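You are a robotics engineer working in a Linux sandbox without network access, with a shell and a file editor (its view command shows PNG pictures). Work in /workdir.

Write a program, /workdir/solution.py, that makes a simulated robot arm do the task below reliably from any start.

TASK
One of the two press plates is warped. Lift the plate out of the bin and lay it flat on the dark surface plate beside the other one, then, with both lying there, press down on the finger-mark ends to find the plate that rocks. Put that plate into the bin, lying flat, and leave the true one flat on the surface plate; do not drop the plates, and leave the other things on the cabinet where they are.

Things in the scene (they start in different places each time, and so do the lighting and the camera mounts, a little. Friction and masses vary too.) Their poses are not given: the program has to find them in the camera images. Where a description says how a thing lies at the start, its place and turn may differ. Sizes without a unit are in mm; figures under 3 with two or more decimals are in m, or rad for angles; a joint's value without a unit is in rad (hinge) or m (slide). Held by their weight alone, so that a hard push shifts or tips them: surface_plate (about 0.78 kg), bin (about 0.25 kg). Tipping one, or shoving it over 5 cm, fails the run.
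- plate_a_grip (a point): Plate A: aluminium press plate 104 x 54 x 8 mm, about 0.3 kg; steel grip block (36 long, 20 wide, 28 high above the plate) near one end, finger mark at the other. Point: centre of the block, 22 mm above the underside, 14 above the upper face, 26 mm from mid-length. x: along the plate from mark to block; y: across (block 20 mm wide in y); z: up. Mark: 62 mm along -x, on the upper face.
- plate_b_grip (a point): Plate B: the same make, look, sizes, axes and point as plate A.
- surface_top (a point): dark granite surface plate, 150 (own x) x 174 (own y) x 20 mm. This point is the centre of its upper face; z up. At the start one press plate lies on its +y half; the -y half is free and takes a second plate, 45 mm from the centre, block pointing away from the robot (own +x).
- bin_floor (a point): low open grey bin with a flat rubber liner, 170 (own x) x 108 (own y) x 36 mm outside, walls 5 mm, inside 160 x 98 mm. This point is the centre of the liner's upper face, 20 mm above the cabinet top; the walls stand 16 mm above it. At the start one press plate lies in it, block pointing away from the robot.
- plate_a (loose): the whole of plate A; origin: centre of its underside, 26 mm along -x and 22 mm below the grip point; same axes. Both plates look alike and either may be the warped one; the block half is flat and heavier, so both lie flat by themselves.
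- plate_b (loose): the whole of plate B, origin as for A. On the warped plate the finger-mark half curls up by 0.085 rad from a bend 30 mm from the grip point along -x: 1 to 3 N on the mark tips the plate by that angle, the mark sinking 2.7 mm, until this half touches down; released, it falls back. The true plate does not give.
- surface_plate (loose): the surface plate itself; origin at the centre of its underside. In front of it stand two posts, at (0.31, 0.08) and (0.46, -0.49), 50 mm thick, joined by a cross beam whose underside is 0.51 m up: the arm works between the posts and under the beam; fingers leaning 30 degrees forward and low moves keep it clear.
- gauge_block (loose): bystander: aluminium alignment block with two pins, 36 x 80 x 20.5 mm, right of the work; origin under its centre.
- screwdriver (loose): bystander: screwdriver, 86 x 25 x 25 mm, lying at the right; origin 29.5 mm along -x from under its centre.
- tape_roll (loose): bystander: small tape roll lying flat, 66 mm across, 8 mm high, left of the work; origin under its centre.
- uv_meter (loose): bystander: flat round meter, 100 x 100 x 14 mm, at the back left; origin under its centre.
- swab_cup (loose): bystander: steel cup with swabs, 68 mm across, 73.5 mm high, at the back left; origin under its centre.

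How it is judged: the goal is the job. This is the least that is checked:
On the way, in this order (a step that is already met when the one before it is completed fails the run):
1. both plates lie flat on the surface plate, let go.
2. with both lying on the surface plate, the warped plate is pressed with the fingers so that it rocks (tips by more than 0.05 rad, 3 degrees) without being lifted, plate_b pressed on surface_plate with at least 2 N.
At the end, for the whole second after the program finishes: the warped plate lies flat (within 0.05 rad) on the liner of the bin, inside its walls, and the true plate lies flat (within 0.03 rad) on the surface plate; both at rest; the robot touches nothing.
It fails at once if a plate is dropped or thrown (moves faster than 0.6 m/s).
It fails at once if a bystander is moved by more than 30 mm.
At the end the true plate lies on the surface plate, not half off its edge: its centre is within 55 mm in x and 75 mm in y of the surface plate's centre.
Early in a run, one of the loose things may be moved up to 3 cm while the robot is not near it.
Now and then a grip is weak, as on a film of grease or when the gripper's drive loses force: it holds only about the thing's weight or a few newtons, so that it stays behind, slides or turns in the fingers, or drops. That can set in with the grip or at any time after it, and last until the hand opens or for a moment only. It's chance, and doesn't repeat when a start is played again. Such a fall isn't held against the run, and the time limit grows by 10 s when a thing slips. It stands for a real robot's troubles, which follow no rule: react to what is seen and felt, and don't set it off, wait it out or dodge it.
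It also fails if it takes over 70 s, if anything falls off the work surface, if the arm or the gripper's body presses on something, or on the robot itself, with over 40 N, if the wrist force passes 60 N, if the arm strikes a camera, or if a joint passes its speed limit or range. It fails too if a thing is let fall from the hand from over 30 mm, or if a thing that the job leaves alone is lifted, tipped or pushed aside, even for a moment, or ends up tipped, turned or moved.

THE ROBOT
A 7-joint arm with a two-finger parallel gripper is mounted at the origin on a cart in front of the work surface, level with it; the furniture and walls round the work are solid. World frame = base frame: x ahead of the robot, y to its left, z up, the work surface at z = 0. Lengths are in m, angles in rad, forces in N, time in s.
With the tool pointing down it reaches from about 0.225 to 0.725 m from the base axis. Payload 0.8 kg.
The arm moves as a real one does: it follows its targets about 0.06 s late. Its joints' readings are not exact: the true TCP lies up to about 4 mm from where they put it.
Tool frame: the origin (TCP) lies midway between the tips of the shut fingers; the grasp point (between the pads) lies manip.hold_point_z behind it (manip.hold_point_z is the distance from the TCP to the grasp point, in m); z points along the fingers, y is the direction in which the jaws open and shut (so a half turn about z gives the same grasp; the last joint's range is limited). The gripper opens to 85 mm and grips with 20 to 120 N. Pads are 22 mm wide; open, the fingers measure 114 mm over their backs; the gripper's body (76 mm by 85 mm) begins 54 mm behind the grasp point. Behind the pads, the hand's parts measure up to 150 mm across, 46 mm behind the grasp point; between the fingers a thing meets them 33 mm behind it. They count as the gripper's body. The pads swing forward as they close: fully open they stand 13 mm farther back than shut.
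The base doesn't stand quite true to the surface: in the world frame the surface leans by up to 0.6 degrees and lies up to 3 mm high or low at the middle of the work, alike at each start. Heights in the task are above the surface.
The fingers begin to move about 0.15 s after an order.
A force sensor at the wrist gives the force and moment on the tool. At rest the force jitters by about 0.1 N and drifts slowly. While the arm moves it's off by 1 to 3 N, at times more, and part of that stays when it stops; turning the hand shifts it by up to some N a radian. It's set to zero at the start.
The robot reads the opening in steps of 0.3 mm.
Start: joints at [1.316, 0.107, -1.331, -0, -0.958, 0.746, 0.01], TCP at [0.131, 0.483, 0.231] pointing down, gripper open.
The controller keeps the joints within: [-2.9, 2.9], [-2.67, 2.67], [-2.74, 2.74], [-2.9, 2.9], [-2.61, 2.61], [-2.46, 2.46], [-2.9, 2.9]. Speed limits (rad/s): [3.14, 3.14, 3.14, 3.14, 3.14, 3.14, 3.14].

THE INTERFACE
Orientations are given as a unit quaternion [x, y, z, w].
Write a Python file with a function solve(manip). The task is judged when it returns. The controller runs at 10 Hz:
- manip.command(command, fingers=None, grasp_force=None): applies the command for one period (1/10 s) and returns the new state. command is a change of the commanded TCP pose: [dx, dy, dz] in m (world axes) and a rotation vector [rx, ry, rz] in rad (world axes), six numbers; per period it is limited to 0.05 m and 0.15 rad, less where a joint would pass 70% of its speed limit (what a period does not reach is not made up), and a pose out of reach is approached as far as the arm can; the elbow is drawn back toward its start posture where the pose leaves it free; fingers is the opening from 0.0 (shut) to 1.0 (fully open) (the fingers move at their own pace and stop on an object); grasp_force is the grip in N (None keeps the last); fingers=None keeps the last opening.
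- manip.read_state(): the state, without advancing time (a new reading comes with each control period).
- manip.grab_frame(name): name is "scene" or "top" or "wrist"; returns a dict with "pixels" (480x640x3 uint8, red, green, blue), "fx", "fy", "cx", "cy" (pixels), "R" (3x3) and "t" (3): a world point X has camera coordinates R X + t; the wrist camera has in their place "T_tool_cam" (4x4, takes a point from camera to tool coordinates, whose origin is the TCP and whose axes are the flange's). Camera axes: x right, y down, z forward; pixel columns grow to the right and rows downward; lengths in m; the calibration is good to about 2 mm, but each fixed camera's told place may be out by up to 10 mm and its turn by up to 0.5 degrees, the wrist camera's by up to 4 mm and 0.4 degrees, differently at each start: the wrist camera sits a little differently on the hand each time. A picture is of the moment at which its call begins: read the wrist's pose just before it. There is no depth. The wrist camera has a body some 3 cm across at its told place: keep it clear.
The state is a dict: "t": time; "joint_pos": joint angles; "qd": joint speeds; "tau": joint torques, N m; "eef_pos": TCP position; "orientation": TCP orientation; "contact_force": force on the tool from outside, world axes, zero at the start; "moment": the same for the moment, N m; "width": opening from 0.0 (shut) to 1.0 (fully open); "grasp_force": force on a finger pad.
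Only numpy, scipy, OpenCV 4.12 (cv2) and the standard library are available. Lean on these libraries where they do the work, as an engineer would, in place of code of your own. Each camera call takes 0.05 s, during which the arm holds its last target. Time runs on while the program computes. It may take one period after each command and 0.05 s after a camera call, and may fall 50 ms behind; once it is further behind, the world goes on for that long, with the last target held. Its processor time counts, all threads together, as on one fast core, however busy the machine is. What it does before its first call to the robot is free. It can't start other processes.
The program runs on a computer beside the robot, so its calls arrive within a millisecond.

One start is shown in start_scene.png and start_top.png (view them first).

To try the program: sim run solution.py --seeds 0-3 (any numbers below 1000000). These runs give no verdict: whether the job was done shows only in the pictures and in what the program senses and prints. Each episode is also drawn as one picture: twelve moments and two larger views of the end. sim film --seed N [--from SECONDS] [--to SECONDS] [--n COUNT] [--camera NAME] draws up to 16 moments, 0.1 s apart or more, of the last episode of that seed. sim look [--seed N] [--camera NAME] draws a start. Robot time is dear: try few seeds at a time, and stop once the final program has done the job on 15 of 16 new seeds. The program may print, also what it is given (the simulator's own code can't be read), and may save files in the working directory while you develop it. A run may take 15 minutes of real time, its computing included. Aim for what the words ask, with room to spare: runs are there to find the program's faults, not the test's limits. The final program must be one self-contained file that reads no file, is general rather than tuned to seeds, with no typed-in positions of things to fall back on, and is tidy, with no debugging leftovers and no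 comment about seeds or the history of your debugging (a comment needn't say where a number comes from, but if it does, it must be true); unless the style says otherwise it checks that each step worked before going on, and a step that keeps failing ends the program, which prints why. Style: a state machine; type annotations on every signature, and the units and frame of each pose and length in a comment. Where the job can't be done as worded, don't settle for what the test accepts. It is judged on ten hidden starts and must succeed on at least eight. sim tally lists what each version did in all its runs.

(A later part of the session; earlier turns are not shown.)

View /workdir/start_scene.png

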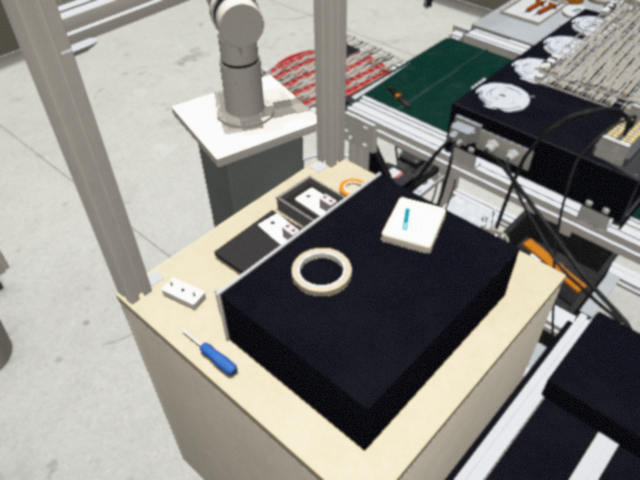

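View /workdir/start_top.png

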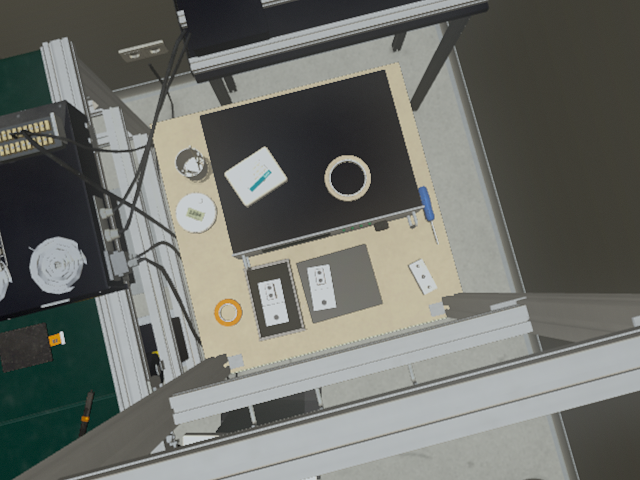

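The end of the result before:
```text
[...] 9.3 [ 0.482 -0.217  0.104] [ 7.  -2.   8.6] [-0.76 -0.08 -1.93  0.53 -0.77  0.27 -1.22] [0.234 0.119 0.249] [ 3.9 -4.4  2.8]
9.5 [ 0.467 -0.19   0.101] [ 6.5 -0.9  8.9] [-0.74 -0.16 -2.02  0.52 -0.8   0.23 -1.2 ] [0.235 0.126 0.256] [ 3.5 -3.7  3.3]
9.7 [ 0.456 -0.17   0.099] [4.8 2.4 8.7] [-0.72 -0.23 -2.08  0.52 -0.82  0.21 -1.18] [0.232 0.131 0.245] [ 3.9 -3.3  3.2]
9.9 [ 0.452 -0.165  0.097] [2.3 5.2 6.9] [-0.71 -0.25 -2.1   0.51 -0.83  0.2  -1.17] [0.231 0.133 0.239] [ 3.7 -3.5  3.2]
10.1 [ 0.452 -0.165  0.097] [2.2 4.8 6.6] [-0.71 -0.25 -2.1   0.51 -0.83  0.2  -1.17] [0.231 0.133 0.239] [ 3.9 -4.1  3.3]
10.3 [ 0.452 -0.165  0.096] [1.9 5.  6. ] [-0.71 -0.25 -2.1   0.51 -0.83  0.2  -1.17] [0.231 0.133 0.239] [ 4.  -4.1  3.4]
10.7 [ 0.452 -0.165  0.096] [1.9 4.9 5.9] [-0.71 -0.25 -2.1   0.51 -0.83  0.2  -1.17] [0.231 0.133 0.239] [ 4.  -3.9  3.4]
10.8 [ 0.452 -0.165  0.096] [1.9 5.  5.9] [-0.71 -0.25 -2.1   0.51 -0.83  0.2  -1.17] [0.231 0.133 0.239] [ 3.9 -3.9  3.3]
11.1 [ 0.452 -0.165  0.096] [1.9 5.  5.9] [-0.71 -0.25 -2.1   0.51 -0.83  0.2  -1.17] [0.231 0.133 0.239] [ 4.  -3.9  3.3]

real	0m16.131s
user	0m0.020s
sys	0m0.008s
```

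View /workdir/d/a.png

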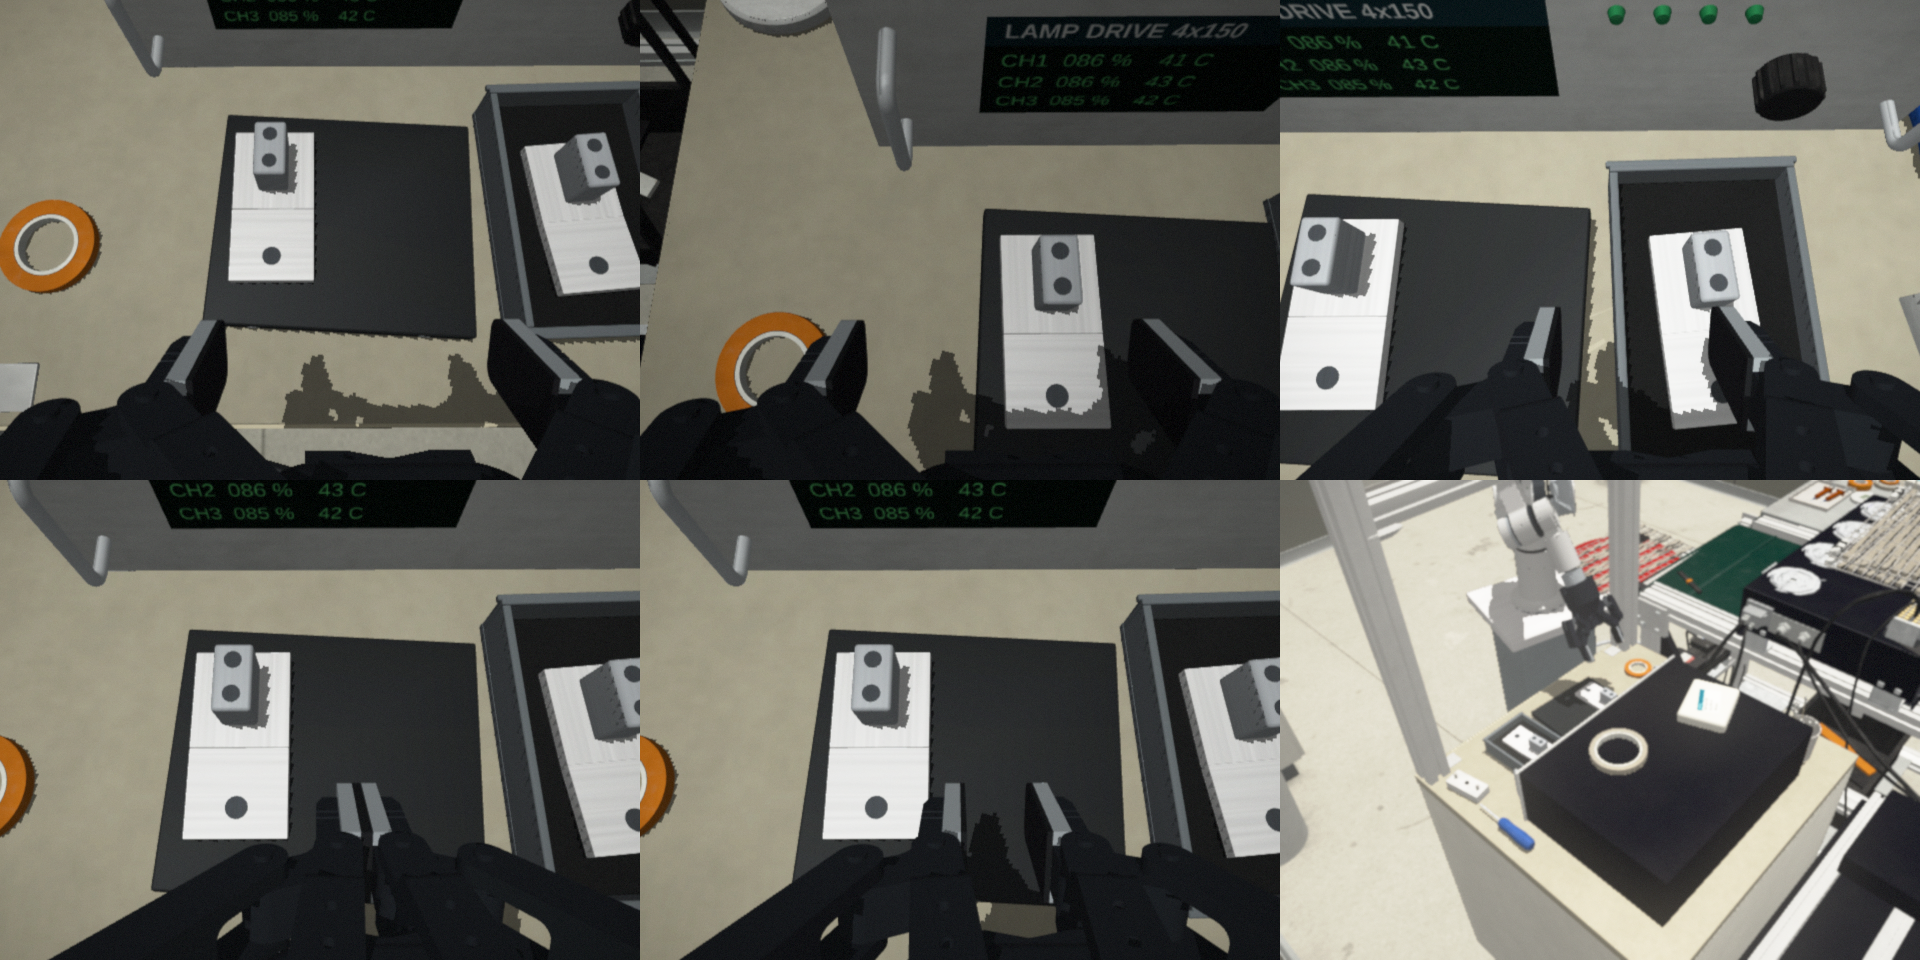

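```bash
cd /workdir; cat > v3.py <<'E'
import pickle,glob,cv2,numpy as np
from scipy.spatial.transform import Rotation as Ro
log,top,fr=pickle.load(open(sorted(glob.glob('d/p2*'))[0],'rb'))
def z(im,x,y,w,h,k): return cv2.resize(im[y:y+h,x:x+w],None,fx=k,fy=k,interpolation=cv2.INTER_CUBIC)
g=lambda im:(255*(im/255.)**.6).astype('u1')
a=np.hstack([z(fr[3][1]['pixels'],160,150,160,220,4),z(fr[1][1]['pixels'],340,220,160,220,4),g(z(fr[3][1]['pixels'],280,240,160,220,4))])
b=np.hstack([g(z(fr[0][1]['pixels'],120,300,160,120,4)),g(z(fr[0][1]['pixels'],460,300,160,120,4)),g(z(fr[2][1]['pixels'],400,280,160,120,4))])
cv2.imwrite('d/a.png',np.vstack([a,b])[...,::-1])
# triangulate dots
def cam(s,f):
    T=np.eye(4);T[:3,:3]=Ro.from_quat(s['orientation']).as_matrix();T[:3,3]=s['eef_pos'];T=np.linalg.inv(T@f['T_tool_cam'])
    return np.array([[f['fx'],0,f['cx']],[0,f['fy'],f['cy']],[0,0,1]])@T[:3]
p=cv2.SimpleBlobDetector_Params();p.minThreshold=20;p.maxThreshold=200;p.minArea=50;p.filterByCircularity=True;p.minCircularity=.8
d=cv2.SimpleBlobDetector_create(p)
import time
K=[]
for f in fr:
    t=time.time();k=d.detect(cv2.cvtColor(f[1]['pixels'],cv2.COLOR_RGB2GRAY));print(time.time()-t,[(np.round(a.pt,1).tolist(),round(a.size,1)) for a in k]);K.append(k)
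ap={0:[(270,134),(269,160),(271,256)],1:[(420,250),(422,286),(416,396)],2:[(37,233),(30,267),(47,377)],3:[(232,179),(230,213),(236,327)]}
X=[]
for j in range(3):
    A=[];o=[]
    for i in ap:
        k=min(K[i],key=lambda a:np.hypot(*(np.array(a.pt)-ap[i][j])));P=cam(fr[i][0],fr[i][1]);A+=[k.pt[0]*P[2]-P[0],k.pt[1]*P[2]-P[1]];o.append((P,k))
    x=np.linalg.svd(A)[2][-1];x/=x[3];X.append(x[:3]);print(x,[((P@x)[:2]/(P@x)[2]-k.pt).round(1).tolist()+[round(k.size*(P@x)[2]/435.6*1000,1)] for P,k in o])
print(np.linalg.norm(X[0]-X[1]),np.linalg.norm(((X[0]+X[1])/2-X[2])[:2]))
E
python3 v3.py
```

View /workdir/d/a.png

```text
0.007624387741088867 [([598.3, 264.8], 19.5), ([601.9, 171.5], 15.5), ([268.7, 159.5], 15.1), ([594.2, 144.7], 14.8), ([269.4, 133.0], 14.6), ([271.1, 255.3], 19.0), ([45.4, 244.1], 56.7)]
0.005890607833862305 [([455.3, 30.7], 10.0), ([416.7, 395.5], 23.2), ([422.3, 285.6], 19.0), ([419.8, 250.3], 18.4)]
0.006954193115234375 [([508.5, 86.8], 73.8), ([46.9, 377.4], 23.5), ([438.3, 282.1], 18.6), ([30.4, 267.1], 18.7), ([432.5, 247.0], 18.1), ([36.5, 232.4], 18.1)]
0.00719451904296875 [([230.4, 212.7], 18.7), ([232.3, 179.0], 18.2), ([235.7, 327.0], 23.3)]
0.00693202018737793 [([233.6, 9.3], 12.0), ([230.6, 212.6], 18.6), ([232.3, 178.7], 18.1), ([235.8, 326.9], 23.2)]
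[ 0.51063771 -0.09308762  0.0512848   1.        ] [[-0.4, -0.9, np.float64(9.0)], [0.0, 0.6, np.float64(9.3)], [0.5, 0.6, np.float64(9.2)], [-0.0, -0.2, np.float64(9.2)]]
[ 0.49324103 -0.09761129  0.05125515  1.        ] [[-0.5, -0.9, np.float64(9.2)], [-0.0, 0.6, np.float64(9.4)], [0.6, 0.7, np.float64(9.3)], [0.0, -0.2, np.float64(9.2)]]
[ 0.44196068 -0.11081777  0.02314871  1.        ] [[-0.3, -0.8, np.float64(12.1)], [-0.1, 0.5, np.float64(12.1)], [0.6, 0.5, np.float64(12.4)], [-0.1, -0.1, np.float64(12.1)]]
0.017975226434162276 0.06194119165659192
```

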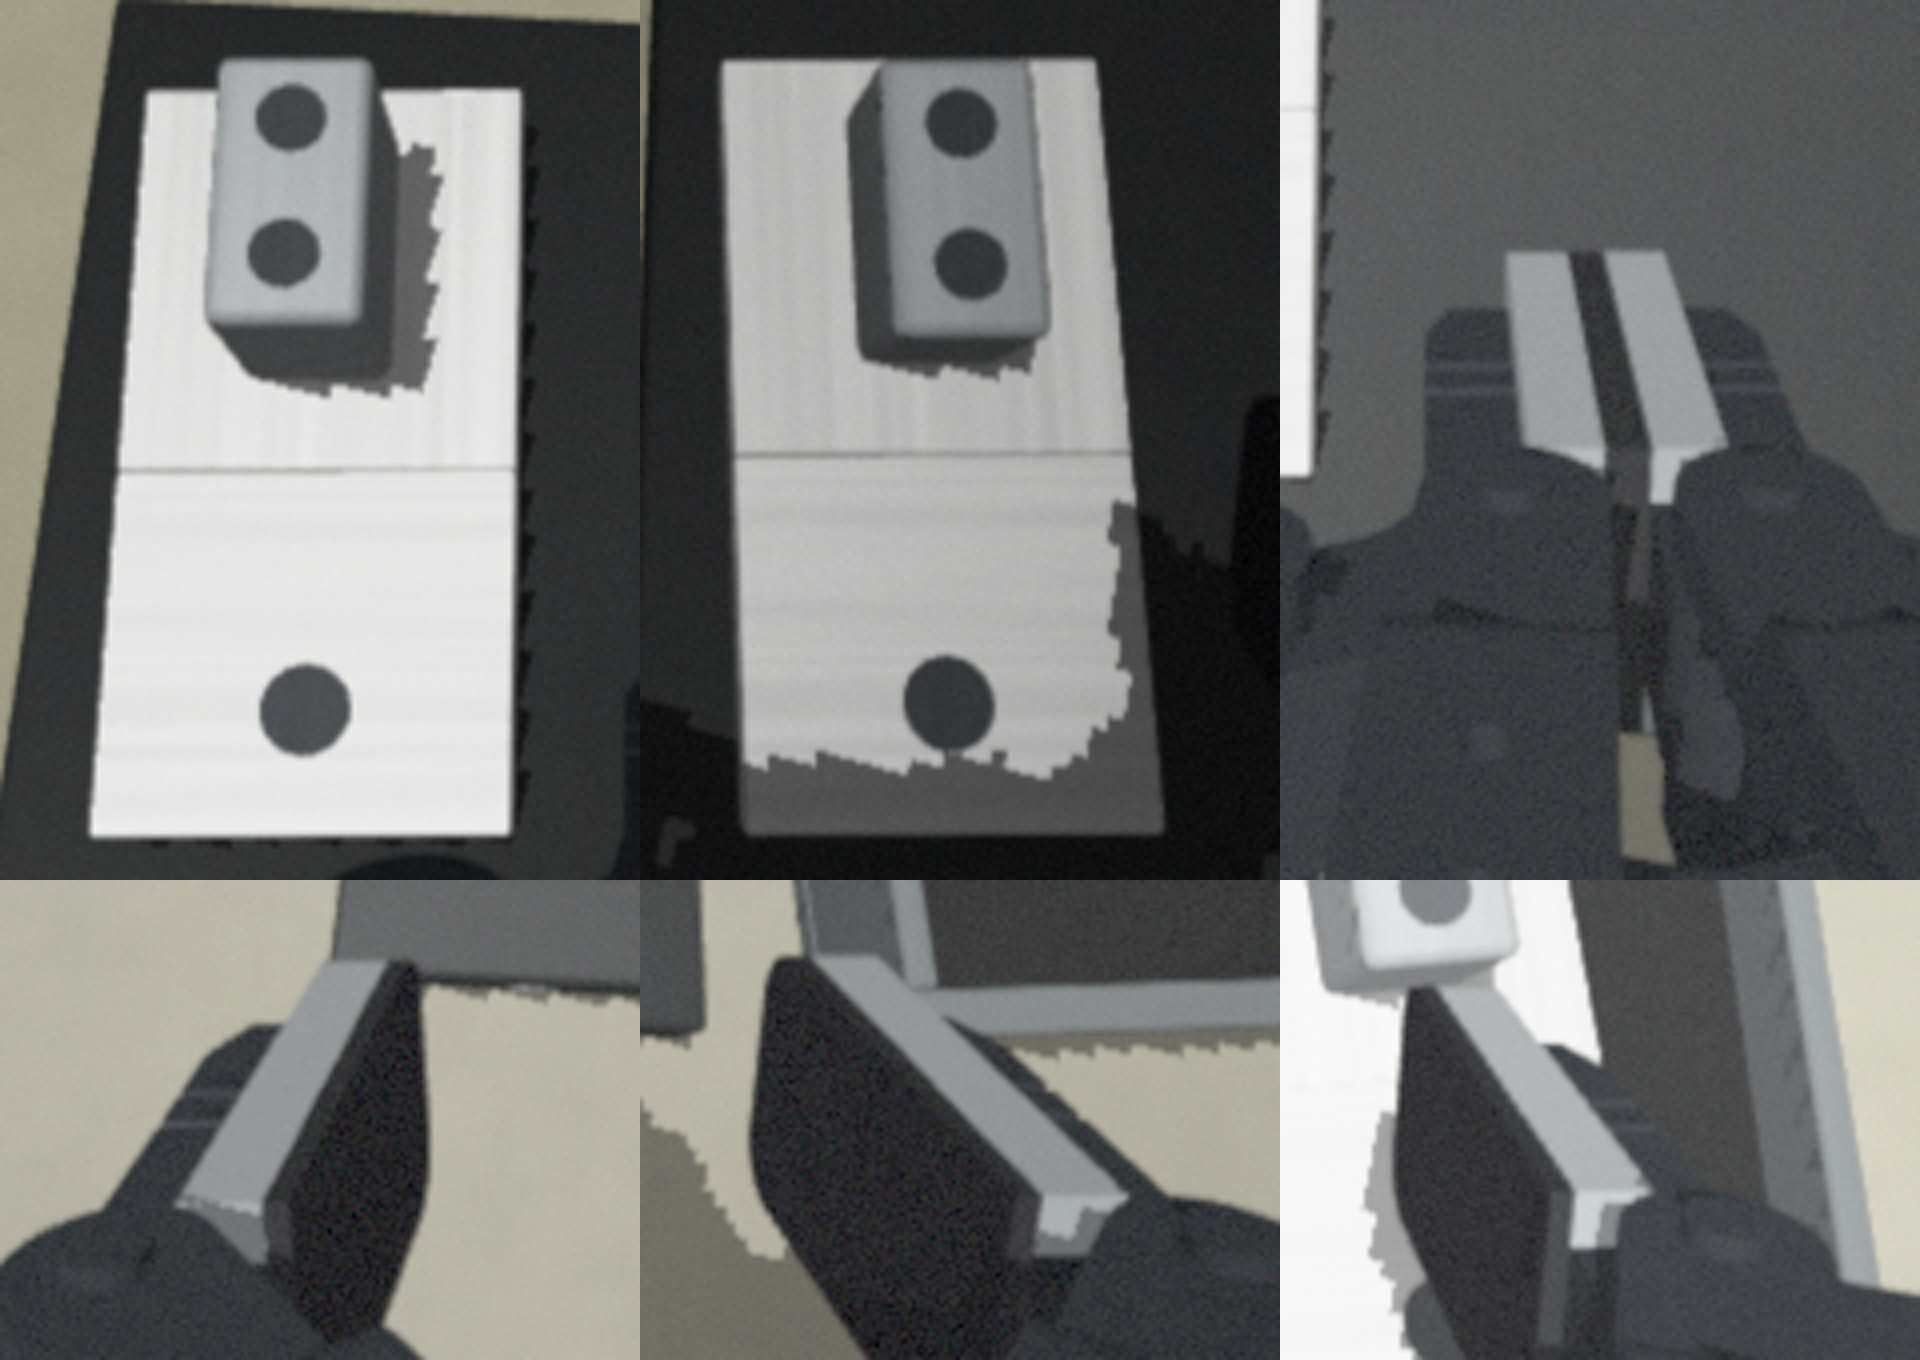

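```bash
cd /workdir; cat > part1.py <<'E'
"""Find the warped press plate by pressing on both plates, and put it into the bin.

Lengths are in m, angles in rad, forces in N, times in s. A pose is a 4x4 matrix that takes points
from a thing's own frame to the world (base) frame, unless its comment names another frame.
  plate frame:  origin at the centre of the underside, x from mark to block, z up
  holder frame: origin at the centre of the face a plate lies on (granite or liner), z up
  tool frame:   origin at the TCP, z along the fingers, y along the jaws, camera on the +x side
"""
from __future__ import annotations

from collections import Counter
from dataclasses import dataclass
from enum import Enum, auto
from typing import Any, Callable, Optional, Sequence

import cv2
import numpy as np
from scipy.optimize import least_squares
from scipy.spatial.transform import Rotation, Slerp

Array = np.ndarray

# The cell (world frame, m).
POSTS = np.array([[0.31, 0.08], [0.46, -0.49]])
HEADING = float(np.arctan2(POSTS[1, 0] - POSTS[0, 0], POSTS[0, 1] - POSTS[1, 1]))  # rad, through the gate
SUPPORT_HEIGHT = 0.020  # granite and liner above the cabinet top

# A plate (plate frame, m).
PLATE_HALF = np.array([0.052, 0.027])
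PLATE_TOP = 0.008
BLOCK_X = (0.008, 0.044)
BLOCK_TOP = 0.036
BLOCK_WIDTH = 0.020
BLOCK_CENTRE = np.array([0.026, 0.0, 0.022])
SCREWS = ((0.017, 0.0, BLOCK_TOP), (0.035, 0.0, BLOCK_TOP))
SCREW_RADIUS = 0.0045
MARK = np.array([-0.036, 0.0, PLATE_TOP])
MARK_RADIUS = 0.006
BEND_X = -0.004
CURL = 0.085  # rad, of the warped plate's mark half

# The holders (holder frame, m).
GRANITE_HALF = np.array([0.075, 0.087])
GRANITE_SLOT_Y = 0.045
BIN_HALF = np.array([0.080, 0.049])  # inside the walls
BIN_WALL = 0.016

# The hand (tool frame, m).
STROKE = 0.085
PAD_HALF_WIDTH = 0.011
PAD_LENGTH = 0.0375
PAD_SETBACK = 0.013  # of the tips when fully open
PAD_METAL = (0.0015, 0.0065)  # the light strip on a pad's side, outward from its gripping face


class Failure(Exception):
    """A step has failed for good."""


# ---------------------------------------------------------------------------------------- geometry

def pose(position: Sequence[float], yaw: float = 0.0, pitch: float = 0.0, roll: float = 0.0) -> Array:
    """Pose from a position (m) and turns (rad) about its own z, y and x axes, in that order."""
    result = np.eye(4)
    result[:3, :3] = Rotation.from_euler("ZYX", [yaw, pitch, roll]).as_matrix()
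    result[:3, 3] = position
    return result


def angles(frame: Array) -> Array:
    """Yaw, pitch and roll (rad) of a pose."""
    return Rotation.from_matrix(frame[:3, :3]).as_euler("ZYX")


def apply(frame: Array, points: Array) -> Array:
    """Points (m) given in `frame`, in the frame that `frame` is given in."""
    return np.asarray(points) @ frame[:3, :3].T + frame[:3, 3]


def shifted(frame: Array, offset: Sequence[float]) -> Array:
    """The pose moved by `offset` (m, world axes)."""
    return pose(offset) @ frame


def relative(base: Array, frame: Array) -> Array:
    """The pose `frame` in the frame `base`."""
    return np.linalg.solve(base, frame)


def turn_between(first: Array, second: Array) -> Array:
    """Rotation vector (rad, world axes) that turns the first pose into the second."""
    return Rotation.from_matrix(second[:3, :3] @ first[:3, :3].T).as_rotvec()


def tilt(frame: Array) -> float:
    """Angle (rad) between a pose's z axis and the vertical."""
    return float(np.arccos(np.clip(frame[2, 2], -1.0, 1.0)))


def corners(half: Sequence[float], z: float = 0.0) -> Array:
    """Corners (m) of a centred rectangle at height z, anticlockwise."""
    return np.array([[sx * half[0], sy * half[1], z] for sx, sy in ((1, 1), (-1, 1), (-1, -1), (1, -1))])


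# ------------------------------------------------------------------------------------------ vision

@dataclass
class Edges:
    """Points along a thing's visible edges, in its own frame."""
    points: Array  # m
    along: Array  # unit vectors along the edge
    dark: Array  # unit vectors toward the edge's darker side
    either_way: Array  # True where the darker side may be the other one

    def __add__(self, other: Edges) -> Edges:
        return Edges(*(np.concatenate(pair) for pair in zip(vars(self).values(), vars(other).values())))


def line_edges(start: Sequence[float], end: Sequence[float], dark: Sequence[float], count: int,
               either_way: bool = False) -> Edges:
    """A straight edge between two points (m), short of its very ends."""
    span = np.subtract(end, start)
    points = np.asarray(start) + np.outer((np.arange(count) + 0.5) / count, span)
    return Edges(points, np.tile(span / np.linalg.norm(span), (count, 1)),
                 np.tile(np.asarray(dark, float), (count, 1)), np.full(count, either_way))


def rectangle_edges(half: Sequence[float], heights: Sequence[float], dark_inside: bool, count: int) -> Edges:
    """A centred rectangle (m) whose +y, -x, -y and +x sides lie at the given heights (m)."""
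    sides = []
    for i, (z, outward) in enumerate(zip(heights, np.array([[0, 1, 0], [-1, 0, 0], [0, -1, 0], [1, 0, 0]]))):
        ends = corners(half, z)
        sides.append(line_edges(ends[i], ends[(i + 1) % 4], -outward if dark_inside else outward, count))
    return sum(sides[1:], sides[0])


def dot_edges(centre: Sequence[float], radius: float, count: int = 10) -> Edges:
    """The rim of a dark dot (m) on a face that looks up."""
    turn = np.arange(count) * 2 * np.pi / count
    outward = np.column_stack([np.cos(turn), np.sin(turn), np.zeros(count)])
    return Edges(np.asarray(centre) + radius * outward, np.cross([0, 0, 1], outward), -outward,
                 np.zeros(count, bool))


def pad_edges() -> Edges:
    """The light strips on the camera's side of the fully open pads (tool frame, m)."""
    sides = []
    for side in (-1, 1):
        inner, outer = (np.array([PAD_HALF_WIDTH, side * (STROKE / 2 + y), -PAD_SETBACK]) for y in PAD_METAL)
        sides.append(line_edges(inner, inner - [0, 0, PAD_LENGTH], [0, -side, 0], 10)
                     + line_edges(inner, outer, [0, 0, 1], 4, either_way=True))
    return sides[0] + sides[1]


def granite_edges(eye: Array) -> Edges:
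    """The surface plate's silhouette as seen from `eye` (holder frame, m)."""
    faces_eye = np.array([eye[1], -eye[0], -eye[1], eye[0]]) > GRANITE_HALF[[1, 0, 1, 0]]
    return rectangle_edges(GRANITE_HALF, -SUPPORT_HEIGHT * faces_eye, True, 14)


def bin_edges(eye: Array) -> Edges:
    """The inner edge of the bin's rim, which is the same from any `eye` (holder frame, m)."""
    return rectangle_edges(BIN_HALF, [BIN_WALL] * 4, True, 14)


PLATE_OUTLINE = rectangle_edges(PLATE_HALF, [PLATE_TOP] * 4, False, 14)
PLATE_EDGES = sum((dot_edges(screw, SCREW_RADIUS) for screw in SCREWS), PLATE_OUTLINE + dot_edges(MARK, MARK_RADIUS))


@dataclass
class Sighting:
    """A model fitted to a picture."""
    pose: Array
    support: float  # share of the edge points in view that lie on an edge in the picture
    in_view: float  # share of the edge points that are in the picture and not behind the hand


class View:
    """One picture, with the means to look for edge models in it."""

    def __init__(self, frame: dict[str, Any], camera: Array, hand_mask: Optional[Array] = None) -> None:
        """`camera` is the camera's pose; `hand_mask` is nonzero at the pixels the hand covers."""
        self.gray = cv2.cvtColor(frame["pixels"], cv2.COLOR_RGB2GRAY).astype(np.float32)
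        self.focal = np.array([frame["fx"], frame["fy"]])  # px
        self.centre = np.array([frame["cx"], frame["cy"]])  # px
        self.eye = camera[:3, 3]
        self.to_camera = np.linalg.inv(camera)
        self.free = np.ones(self.gray.shape, bool) if hand_mask is None else hand_mask == 0
        self.free[[0, 1, -2, -1], :] = self.free[:, [0, 1, -2, -1]] = False
        self._slopes: Optional[Array] = None

    def project(self, points: Array) -> Array:
        """Pixels of world points (m)."""
        local = apply(self.to_camera, points)
        return local[..., :2] / local[..., 2:] * self.focal + self.centre

    def _normals(self, edges: Edges, frame: Array) -> tuple[Array, Array]:
        """The edge points' pixels, and unit vectors in the picture across the edges toward the dark."""
        pixels, ahead, darker = (self.project(apply(frame, edges.points + 1e-4 * step))
                                 for step in (0.0, edges.along, edges.dark))
        normals = (ahead - pixels) @ [[0, 1], [-1, 0]]
        normals *= np.sign(np.sum(normals * (darker - pixels), axis=1, keepdims=True))
        return pixels, normals / (np.linalg.norm(normals, axis=1, keepdims=True) + 1e-12)

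    def _cells(self, columns: Array, rows: Array) -> Array:
        """Flat indices of the nearest pixels; those outside the picture land on its border."""
        height, width = self.gray.shape
        return (np.clip(rows + 0.5, 0, height - 1).astype(np.int32) * width
                + np.clip(columns + 0.5, 0, width - 1).astype(np.int32))

    def _darkening(self, blur: float) -> Array:
        """Direction in which the picture darkens at each pixel, fading out where there is no edge."""
        if self._slopes is None:
            smooth = cv2.GaussianBlur(cv2.log(self.gray + 15), (0, 0), blur)
            slopes = [cv2.Sobel(smooth, cv2.CV_32F, *order, scale=-blur / 8) for order in ((1, 0), (0, 1))]
            gain = self.free / (cv2.magnitude(*slopes) + 0.08)
            self._slopes = np.stack([(slope * gain).ravel() for slope in slopes])
        return self._slopes

    def search(self, edges: Edges, around: Array, reach: Sequence[float], turn: float,
               avoid: Optional[Array] = None) -> tuple[Array, float]:
        """Best pose and its score (0 to 1) among level shifts and turns of the pose `around`.

        `reach` (m) is along and across the cell's heading; `turn` (rad) is about the vertical;
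        places within a plate's half width of the world point `avoid` (m) are left out.
        """
        step = 0.004  # m
        grid = np.stack(np.meshgrid(*(np.arange(-r, r + 1e-6, step) for r in reach), [0.0]), -1).reshape(-1, 3)
        places = apply(pose(around[:3, 3], HEADING), grid)
        if avoid is not None:
            places = places[np.linalg.norm((places - avoid)[:, :2], axis=1) > PLATE_HALF[1]]
        origins = apply(self.to_camera, places).astype(np.float32)
        slopes = self._darkening(max(1.0, 0.4 * step * self.focal[0] / float(origins[:, 2].mean())))
        (fx, fy), (cx, cy) = self.focal.tolist(), self.centre.tolist()
        best, best_score = around, -1.0
        for yaw in np.linspace(-turn, turn, 2 * round(turn / 0.06) + 1):
            frame = around.copy()
            frame[:3, :3] = pose((0, 0, 0), yaw)[:3, :3] @ around[:3, :3]
            normals = self._normals(edges, frame)[1].astype(np.float32)
            arms = (edges.points @ (self.to_camera @ frame)[:3, :3].T).astype(np.float32)
            x, y, z = (origins[:, None, i] + arms[None, :, i] for i in range(3))
            cells = self._cells(fx * x / z + cx, fy * y / z + cy)
            scores = (slopes[0].take(cells) @ normals[:, 0] + slopes[1].take(cells) @ normals[:, 1]) / len(arms)
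            if scores.max() > best_score:
                frame[:3, 3] = places[scores.argmax()]
                best, best_score = frame, float(scores.max())
        return best, best_score

    def _measure(self, edges: Edges, frame: Array, reach: int) -> tuple[Array, Array, Array, Array]:
        """Looks for each edge within `reach` px: pixels found, normals, which were found, which in view."""
        pixels, normals = self._normals(edges, frame)
        offsets = np.arange(-reach - 2, reach + 3)
        probes = (pixels[:, None] + normals[:, None] * offsets[:, None]).astype(np.float32)
        profile = cv2.remap(self.gray, probes, None, cv2.INTER_LINEAR, borderMode=cv2.BORDER_REPLICATE)
        fall = profile[:, :-2] - profile[:, 2:]
        fall[edges.either_way] = np.abs(fall[edges.either_way])
        peak = 1 + np.argmax(fall[:, 1:-1] * (1 - 0.5 * (offsets[2:-2] / reach) ** 2), axis=1)
        rows = np.arange(len(peak))
        before, top, after = (fall[rows, peak + i] for i in (-1, 0, 1))
        fraction = np.clip(0.5 * (after - before) / np.maximum(2 * top - before - after, 1e-3), -1, 1)
        in_view = self.free.take(self._cells(*pixels.T))
        found = in_view & (top > 6 + 0.06 * profile[rows, peak + 1])
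        return pixels + normals * (offsets[peak + 1] + fraction)[:, None], normals, found, in_view

    def fit(self, edges: Edges, guess: Array, play: Sequence[float], reaches: Sequence[int] = (9, 5, 3),
            pivot: Sequence[float] = (0, 0, 0), may_curl: bool = False) -> Sighting:
        """Refines a pose so that the model's edges fall on the picture's.

        `play` is how far the guess may be out along (m) and about (rad) its own axes at `pivot`
        (m, own frame); `reaches` (px) are the search lengths of the successive rounds.
        """
        scale = np.append(play, CURL)
        lever = np.maximum(BEND_X - edges.points[:, 0], 0) * may_curl

        def model(x: Array) -> tuple[Array, Array]:
            change = x * scale
            motion = np.eye(4)
            motion[:3, :3] = cv2.Rodrigues(change[3:6])[0]
            motion[:3, 3] = change[:3] + pivot - motion[:3, :3] @ pivot
            return guess @ motion, edges.points + np.outer(lever * change[6], [0, 0, 1])

        def misfit(x: Array) -> Array:
            errors = np.sum((self.project(apply(*model(x))) - seen) * normals, axis=1)
            return np.append(errors[found], x)

        x = np.zeros(7)
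        for reach in reaches:
            frame, points = model(x)
            bent = Edges(points, edges.along, edges.dark, edges.either_way)
            seen, normals, found, in_view = self._measure(bent, frame, reach)
            x = least_squares(misfit, x, loss="cauchy", f_scale=reach / 4, ftol=1e-3, max_nfev=8).x
        self.last = x * scale  # DEV
        on_edge = np.count_nonzero(np.abs(misfit(x)[:-7]) < 1.0)
        return Sighting(model(x)[0], on_edge / max(np.count_nonzero(in_view), 1), float(in_view.mean()))


def hand_mask(frame: dict[str, Any], mount: Array, opening: float) -> Array:
    """Pixels of a wrist picture that the hand may cover; `mount` is the camera's pose in the tool frame."""
    mask = np.zeros(frame["pixels"].shape[:2], np.uint8)
    gap = opening * STROKE / 2 - 0.0005  # m
    tip = 0.002 - PAD_SETBACK * opening ** 2.5  # m, tool z
    root = tip - PAD_LENGTH - 0.004
    finger = np.array([[x, y, z] for x in (-PAD_HALF_WIDTH, PAD_HALF_WIDTH + 0.001)
                       for y, z in ((gap, tip), (gap + 0.014, tip), (gap, -0.07), (gap + 0.05, -0.07))])
    linkage = np.array([[PAD_HALF_WIDTH, y, z] for y in (-0.08, 0.08) for z in (root, -0.10)])
    for part in (finger, finger * [1, -1, 1], linkage):
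        local = apply(np.linalg.inv(mount), part)
        pixels = local[:, :2] / local[:, 2:] * [frame["fx"], frame["fy"]] + [frame["cx"], frame["cy"]]
        cv2.fillConvexPoly(mask, cv2.convexHull(pixels.astype(np.int32)), 1)
    return mask
E
cat > t1.py <<'E'
from part1 import *
import pickle,glob,time
np.set_printoptions(precision=4,suppress=True,linewidth=200)
log,top,fr=pickle.load(open(sorted(glob.glob('d/p2*'))[0],'rb'))
def tool(s):
    T=np.eye(4);T[:3,:3]=Rotation.from_quat(s['orientation']).as_matrix();T[:3,3]=s['eef_pos'];return T
def draw(im,v,e,T,c=(255,0,0)):
    for p in v.project(apply(T,e.points)): cv2.circle(im,tuple((p*2+.5).round().astype(int)),2,c,-1)
big=lambda f:cv2.resize(f['pixels'],None,fx=2,fy=2)
ims=[]
P=[pickle.load(open(p,'rb'))[1] for p in sorted(glob.glob('d/p0*'))]
for f in [p['wrist'] for p in P]+[fr[0][1],fr[1][1]]:
    v=View(f,f['T_tool_cam']);t=time.time();s=v.fit(pad_edges(),np.eye(4),[.004]*3+[1e-6]*3,(14,8,4,3));print(s.pose[:3,3]*1000,s.support,time.time()-t)
    im=big(f);draw(im,v,pad_edges(),s.pose);ims.append(im[600:850,280:1200])
cv2.imwrite('d/b.png',np.vstack([np.hstack(ims[i:i+2]) for i in (0,2,4)])[...,::-1])
mount=np.linalg.inv(s.pose)@f['T_tool_cam']
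# shut
import part1
f=fr[3][1];v=View(f,mount);part1.STROKE=0;part1.PAD_SETBACK=0;e=pad_edges();part1.STROKE=.085;part1.PAD_SETBACK=.013
e=e+line_edges([.011,.0065,0],[.011,.0065,-.0375],[0,1,0],10)+line_edges([.011,-.0065,0],[.011,-.0065,-.0375],[0,-1,0],10)
s=v.fit(e,np.eye(4),[.004]*3+[1e-6]*3,(4,3));print('shut',s.pose[:3,3]*1000,s.support)
ims=[]
for st,f,_,_ in fr[:4]:
    m=hand_mask(f,mount,st['width']);v=View(f,tool(st)@mount,m);im=big(f);im[cv2.resize(m,None,fx=2,fy=2)>0,1]+=40
    for c in ([.48,-.10,.02],[.52,-.29,.02]):
        t=time.time();g,sc=v.search(PLATE_OUTLINE,pose(c,HEADING),(.048,.048),.3);t1=time.time()
        s=v.fit(PLATE_EDGES,g,[.01,.01,.01,.005,.005,.1],may_curl=True);print(round(sc,2),s.pose[:3,3],angles(s.pose),'curl',v.last[6].round(3),round(s.support,2),round(s.in_view,2),round(t1-t,3),round(time.time()-t1,3))
        draw(im,v,PLATE_EDGES,s.pose)
    for c,fn in (([.48,-.14,.017],granite_edges),([.52,-.29,.017],bin_edges)):
        a=pose(c,HEADING);e=fn(apply(np.linalg.inv(a),v.eye));g,sc=v.search(e,a,(.048,.048),.3)
        s=v.fit(e,g,[.01,.01,1e-6,1e-6,1e-6,.1]);print('   holder',round(sc,2),s.pose[:3,3],angles(s.pose)[0].round(3),round(s.support,2),round(s.in_view,2));draw(im,v,e,s.pose,(0,0,255))
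    ims.append(im)
cv2.imwrite('d/a.png',cv2.resize(np.vstack([np.hstack(ims[:2]),np.hstack(ims[2:])])[...,::-1],None,fx=.75,fy=.75))
E
python3 t1.py
```

View /workdir/d/a.png

View /workdir/d/b.png

```text
[-1.5355  1.0063 -6.1749] 0.7857142857142857 0.009915590286254883
[ 0.7905 -0.2134 -6.9261] 0.9285714285714286 0.00760197639465332
[-0.9629 -3.016  -6.1702] 0.8571428571428571 0.007845401763916016
[-2.4992 -0.0071 -5.0509] 0.8928571428571429 0.007554769515991211
[-1.5297  0.9952 -6.8208] 0.8928571428571429 0.008567094802856445
[-1.5288  1.0041 -6.6598] 0.8928571428571429 0.007383108139038086
shut [ 1.647  -0.5792 -4.1159] 0.9375
0.64 [ 0.4808 -0.0999  0.0097] [0.2527 0.0008 0.0002] curl -0.013 0.93 1.0 0.008 0.007
0.66 [ 0.5247 -0.2992  0.0079] [ 0.3347 -0.0003  0.001 ] curl 0.095 0.86 0.94 0.003 0.008
   holder 0.53 [ 0.4836 -0.1442  0.017 ] 0.195 0.43 0.96
   holder 0.42 [ 0.5262 -0.2764  0.017 ] 0.281 0.6 0.71
0.5 [ 0.4814 -0.0995  0.0102] [0.2538 0.0011 0.003 ] curl -0.001 1.0 0.73 0.007 0.007
0.04 [ 0.5239 -0.2419  0.0217] [0.2243 0.0001 0.    ] curl 0.0 0.67 0.03 0.003 0.008
   holder 0.36 [ 0.4825 -0.1477  0.017 ] 0.196 0.96 0.43
   holder 0.06 [ 0.5099 -0.2423  0.017 ] 0.577 0.14 0.25
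0.46 [ 0.4814 -0.0996  0.0107] [ 0.2527 -0.0012 -0.0007] curl -0.005 0.83 0.67 0.007 0.01
0.45 [ 0.5239 -0.2976  0.0111] [0.3406 0.0007 0.0054] curl 0.006 1.0 0.58 0.003 0.006
   holder 0.39 [ 0.4829 -0.1509  0.017 ] 0.194 0.71 0.5
   holder 0.39 [ 0.5289 -0.2985  0.017 ] 0.282 0.74 0.55
0.54 [ 0.4812 -0.0997  0.0098] [ 0.2537  0.0004 -0.001 ] curl -0.007 0.92 0.88 0.006 0.008
0.38 [ 0.5245 -0.2986  0.0092] [ 0.3446 -0.0017  0.0004] curl 0.07 0.84 0.5 0.003 0.008
   holder 0.35 [ 0.4801 -0.1447  0.017 ] 0.197 0.66 0.62
   holder 0.29 [ 0.5214 -0.2772  0.017 ] 0.281 0.88 0.43
```

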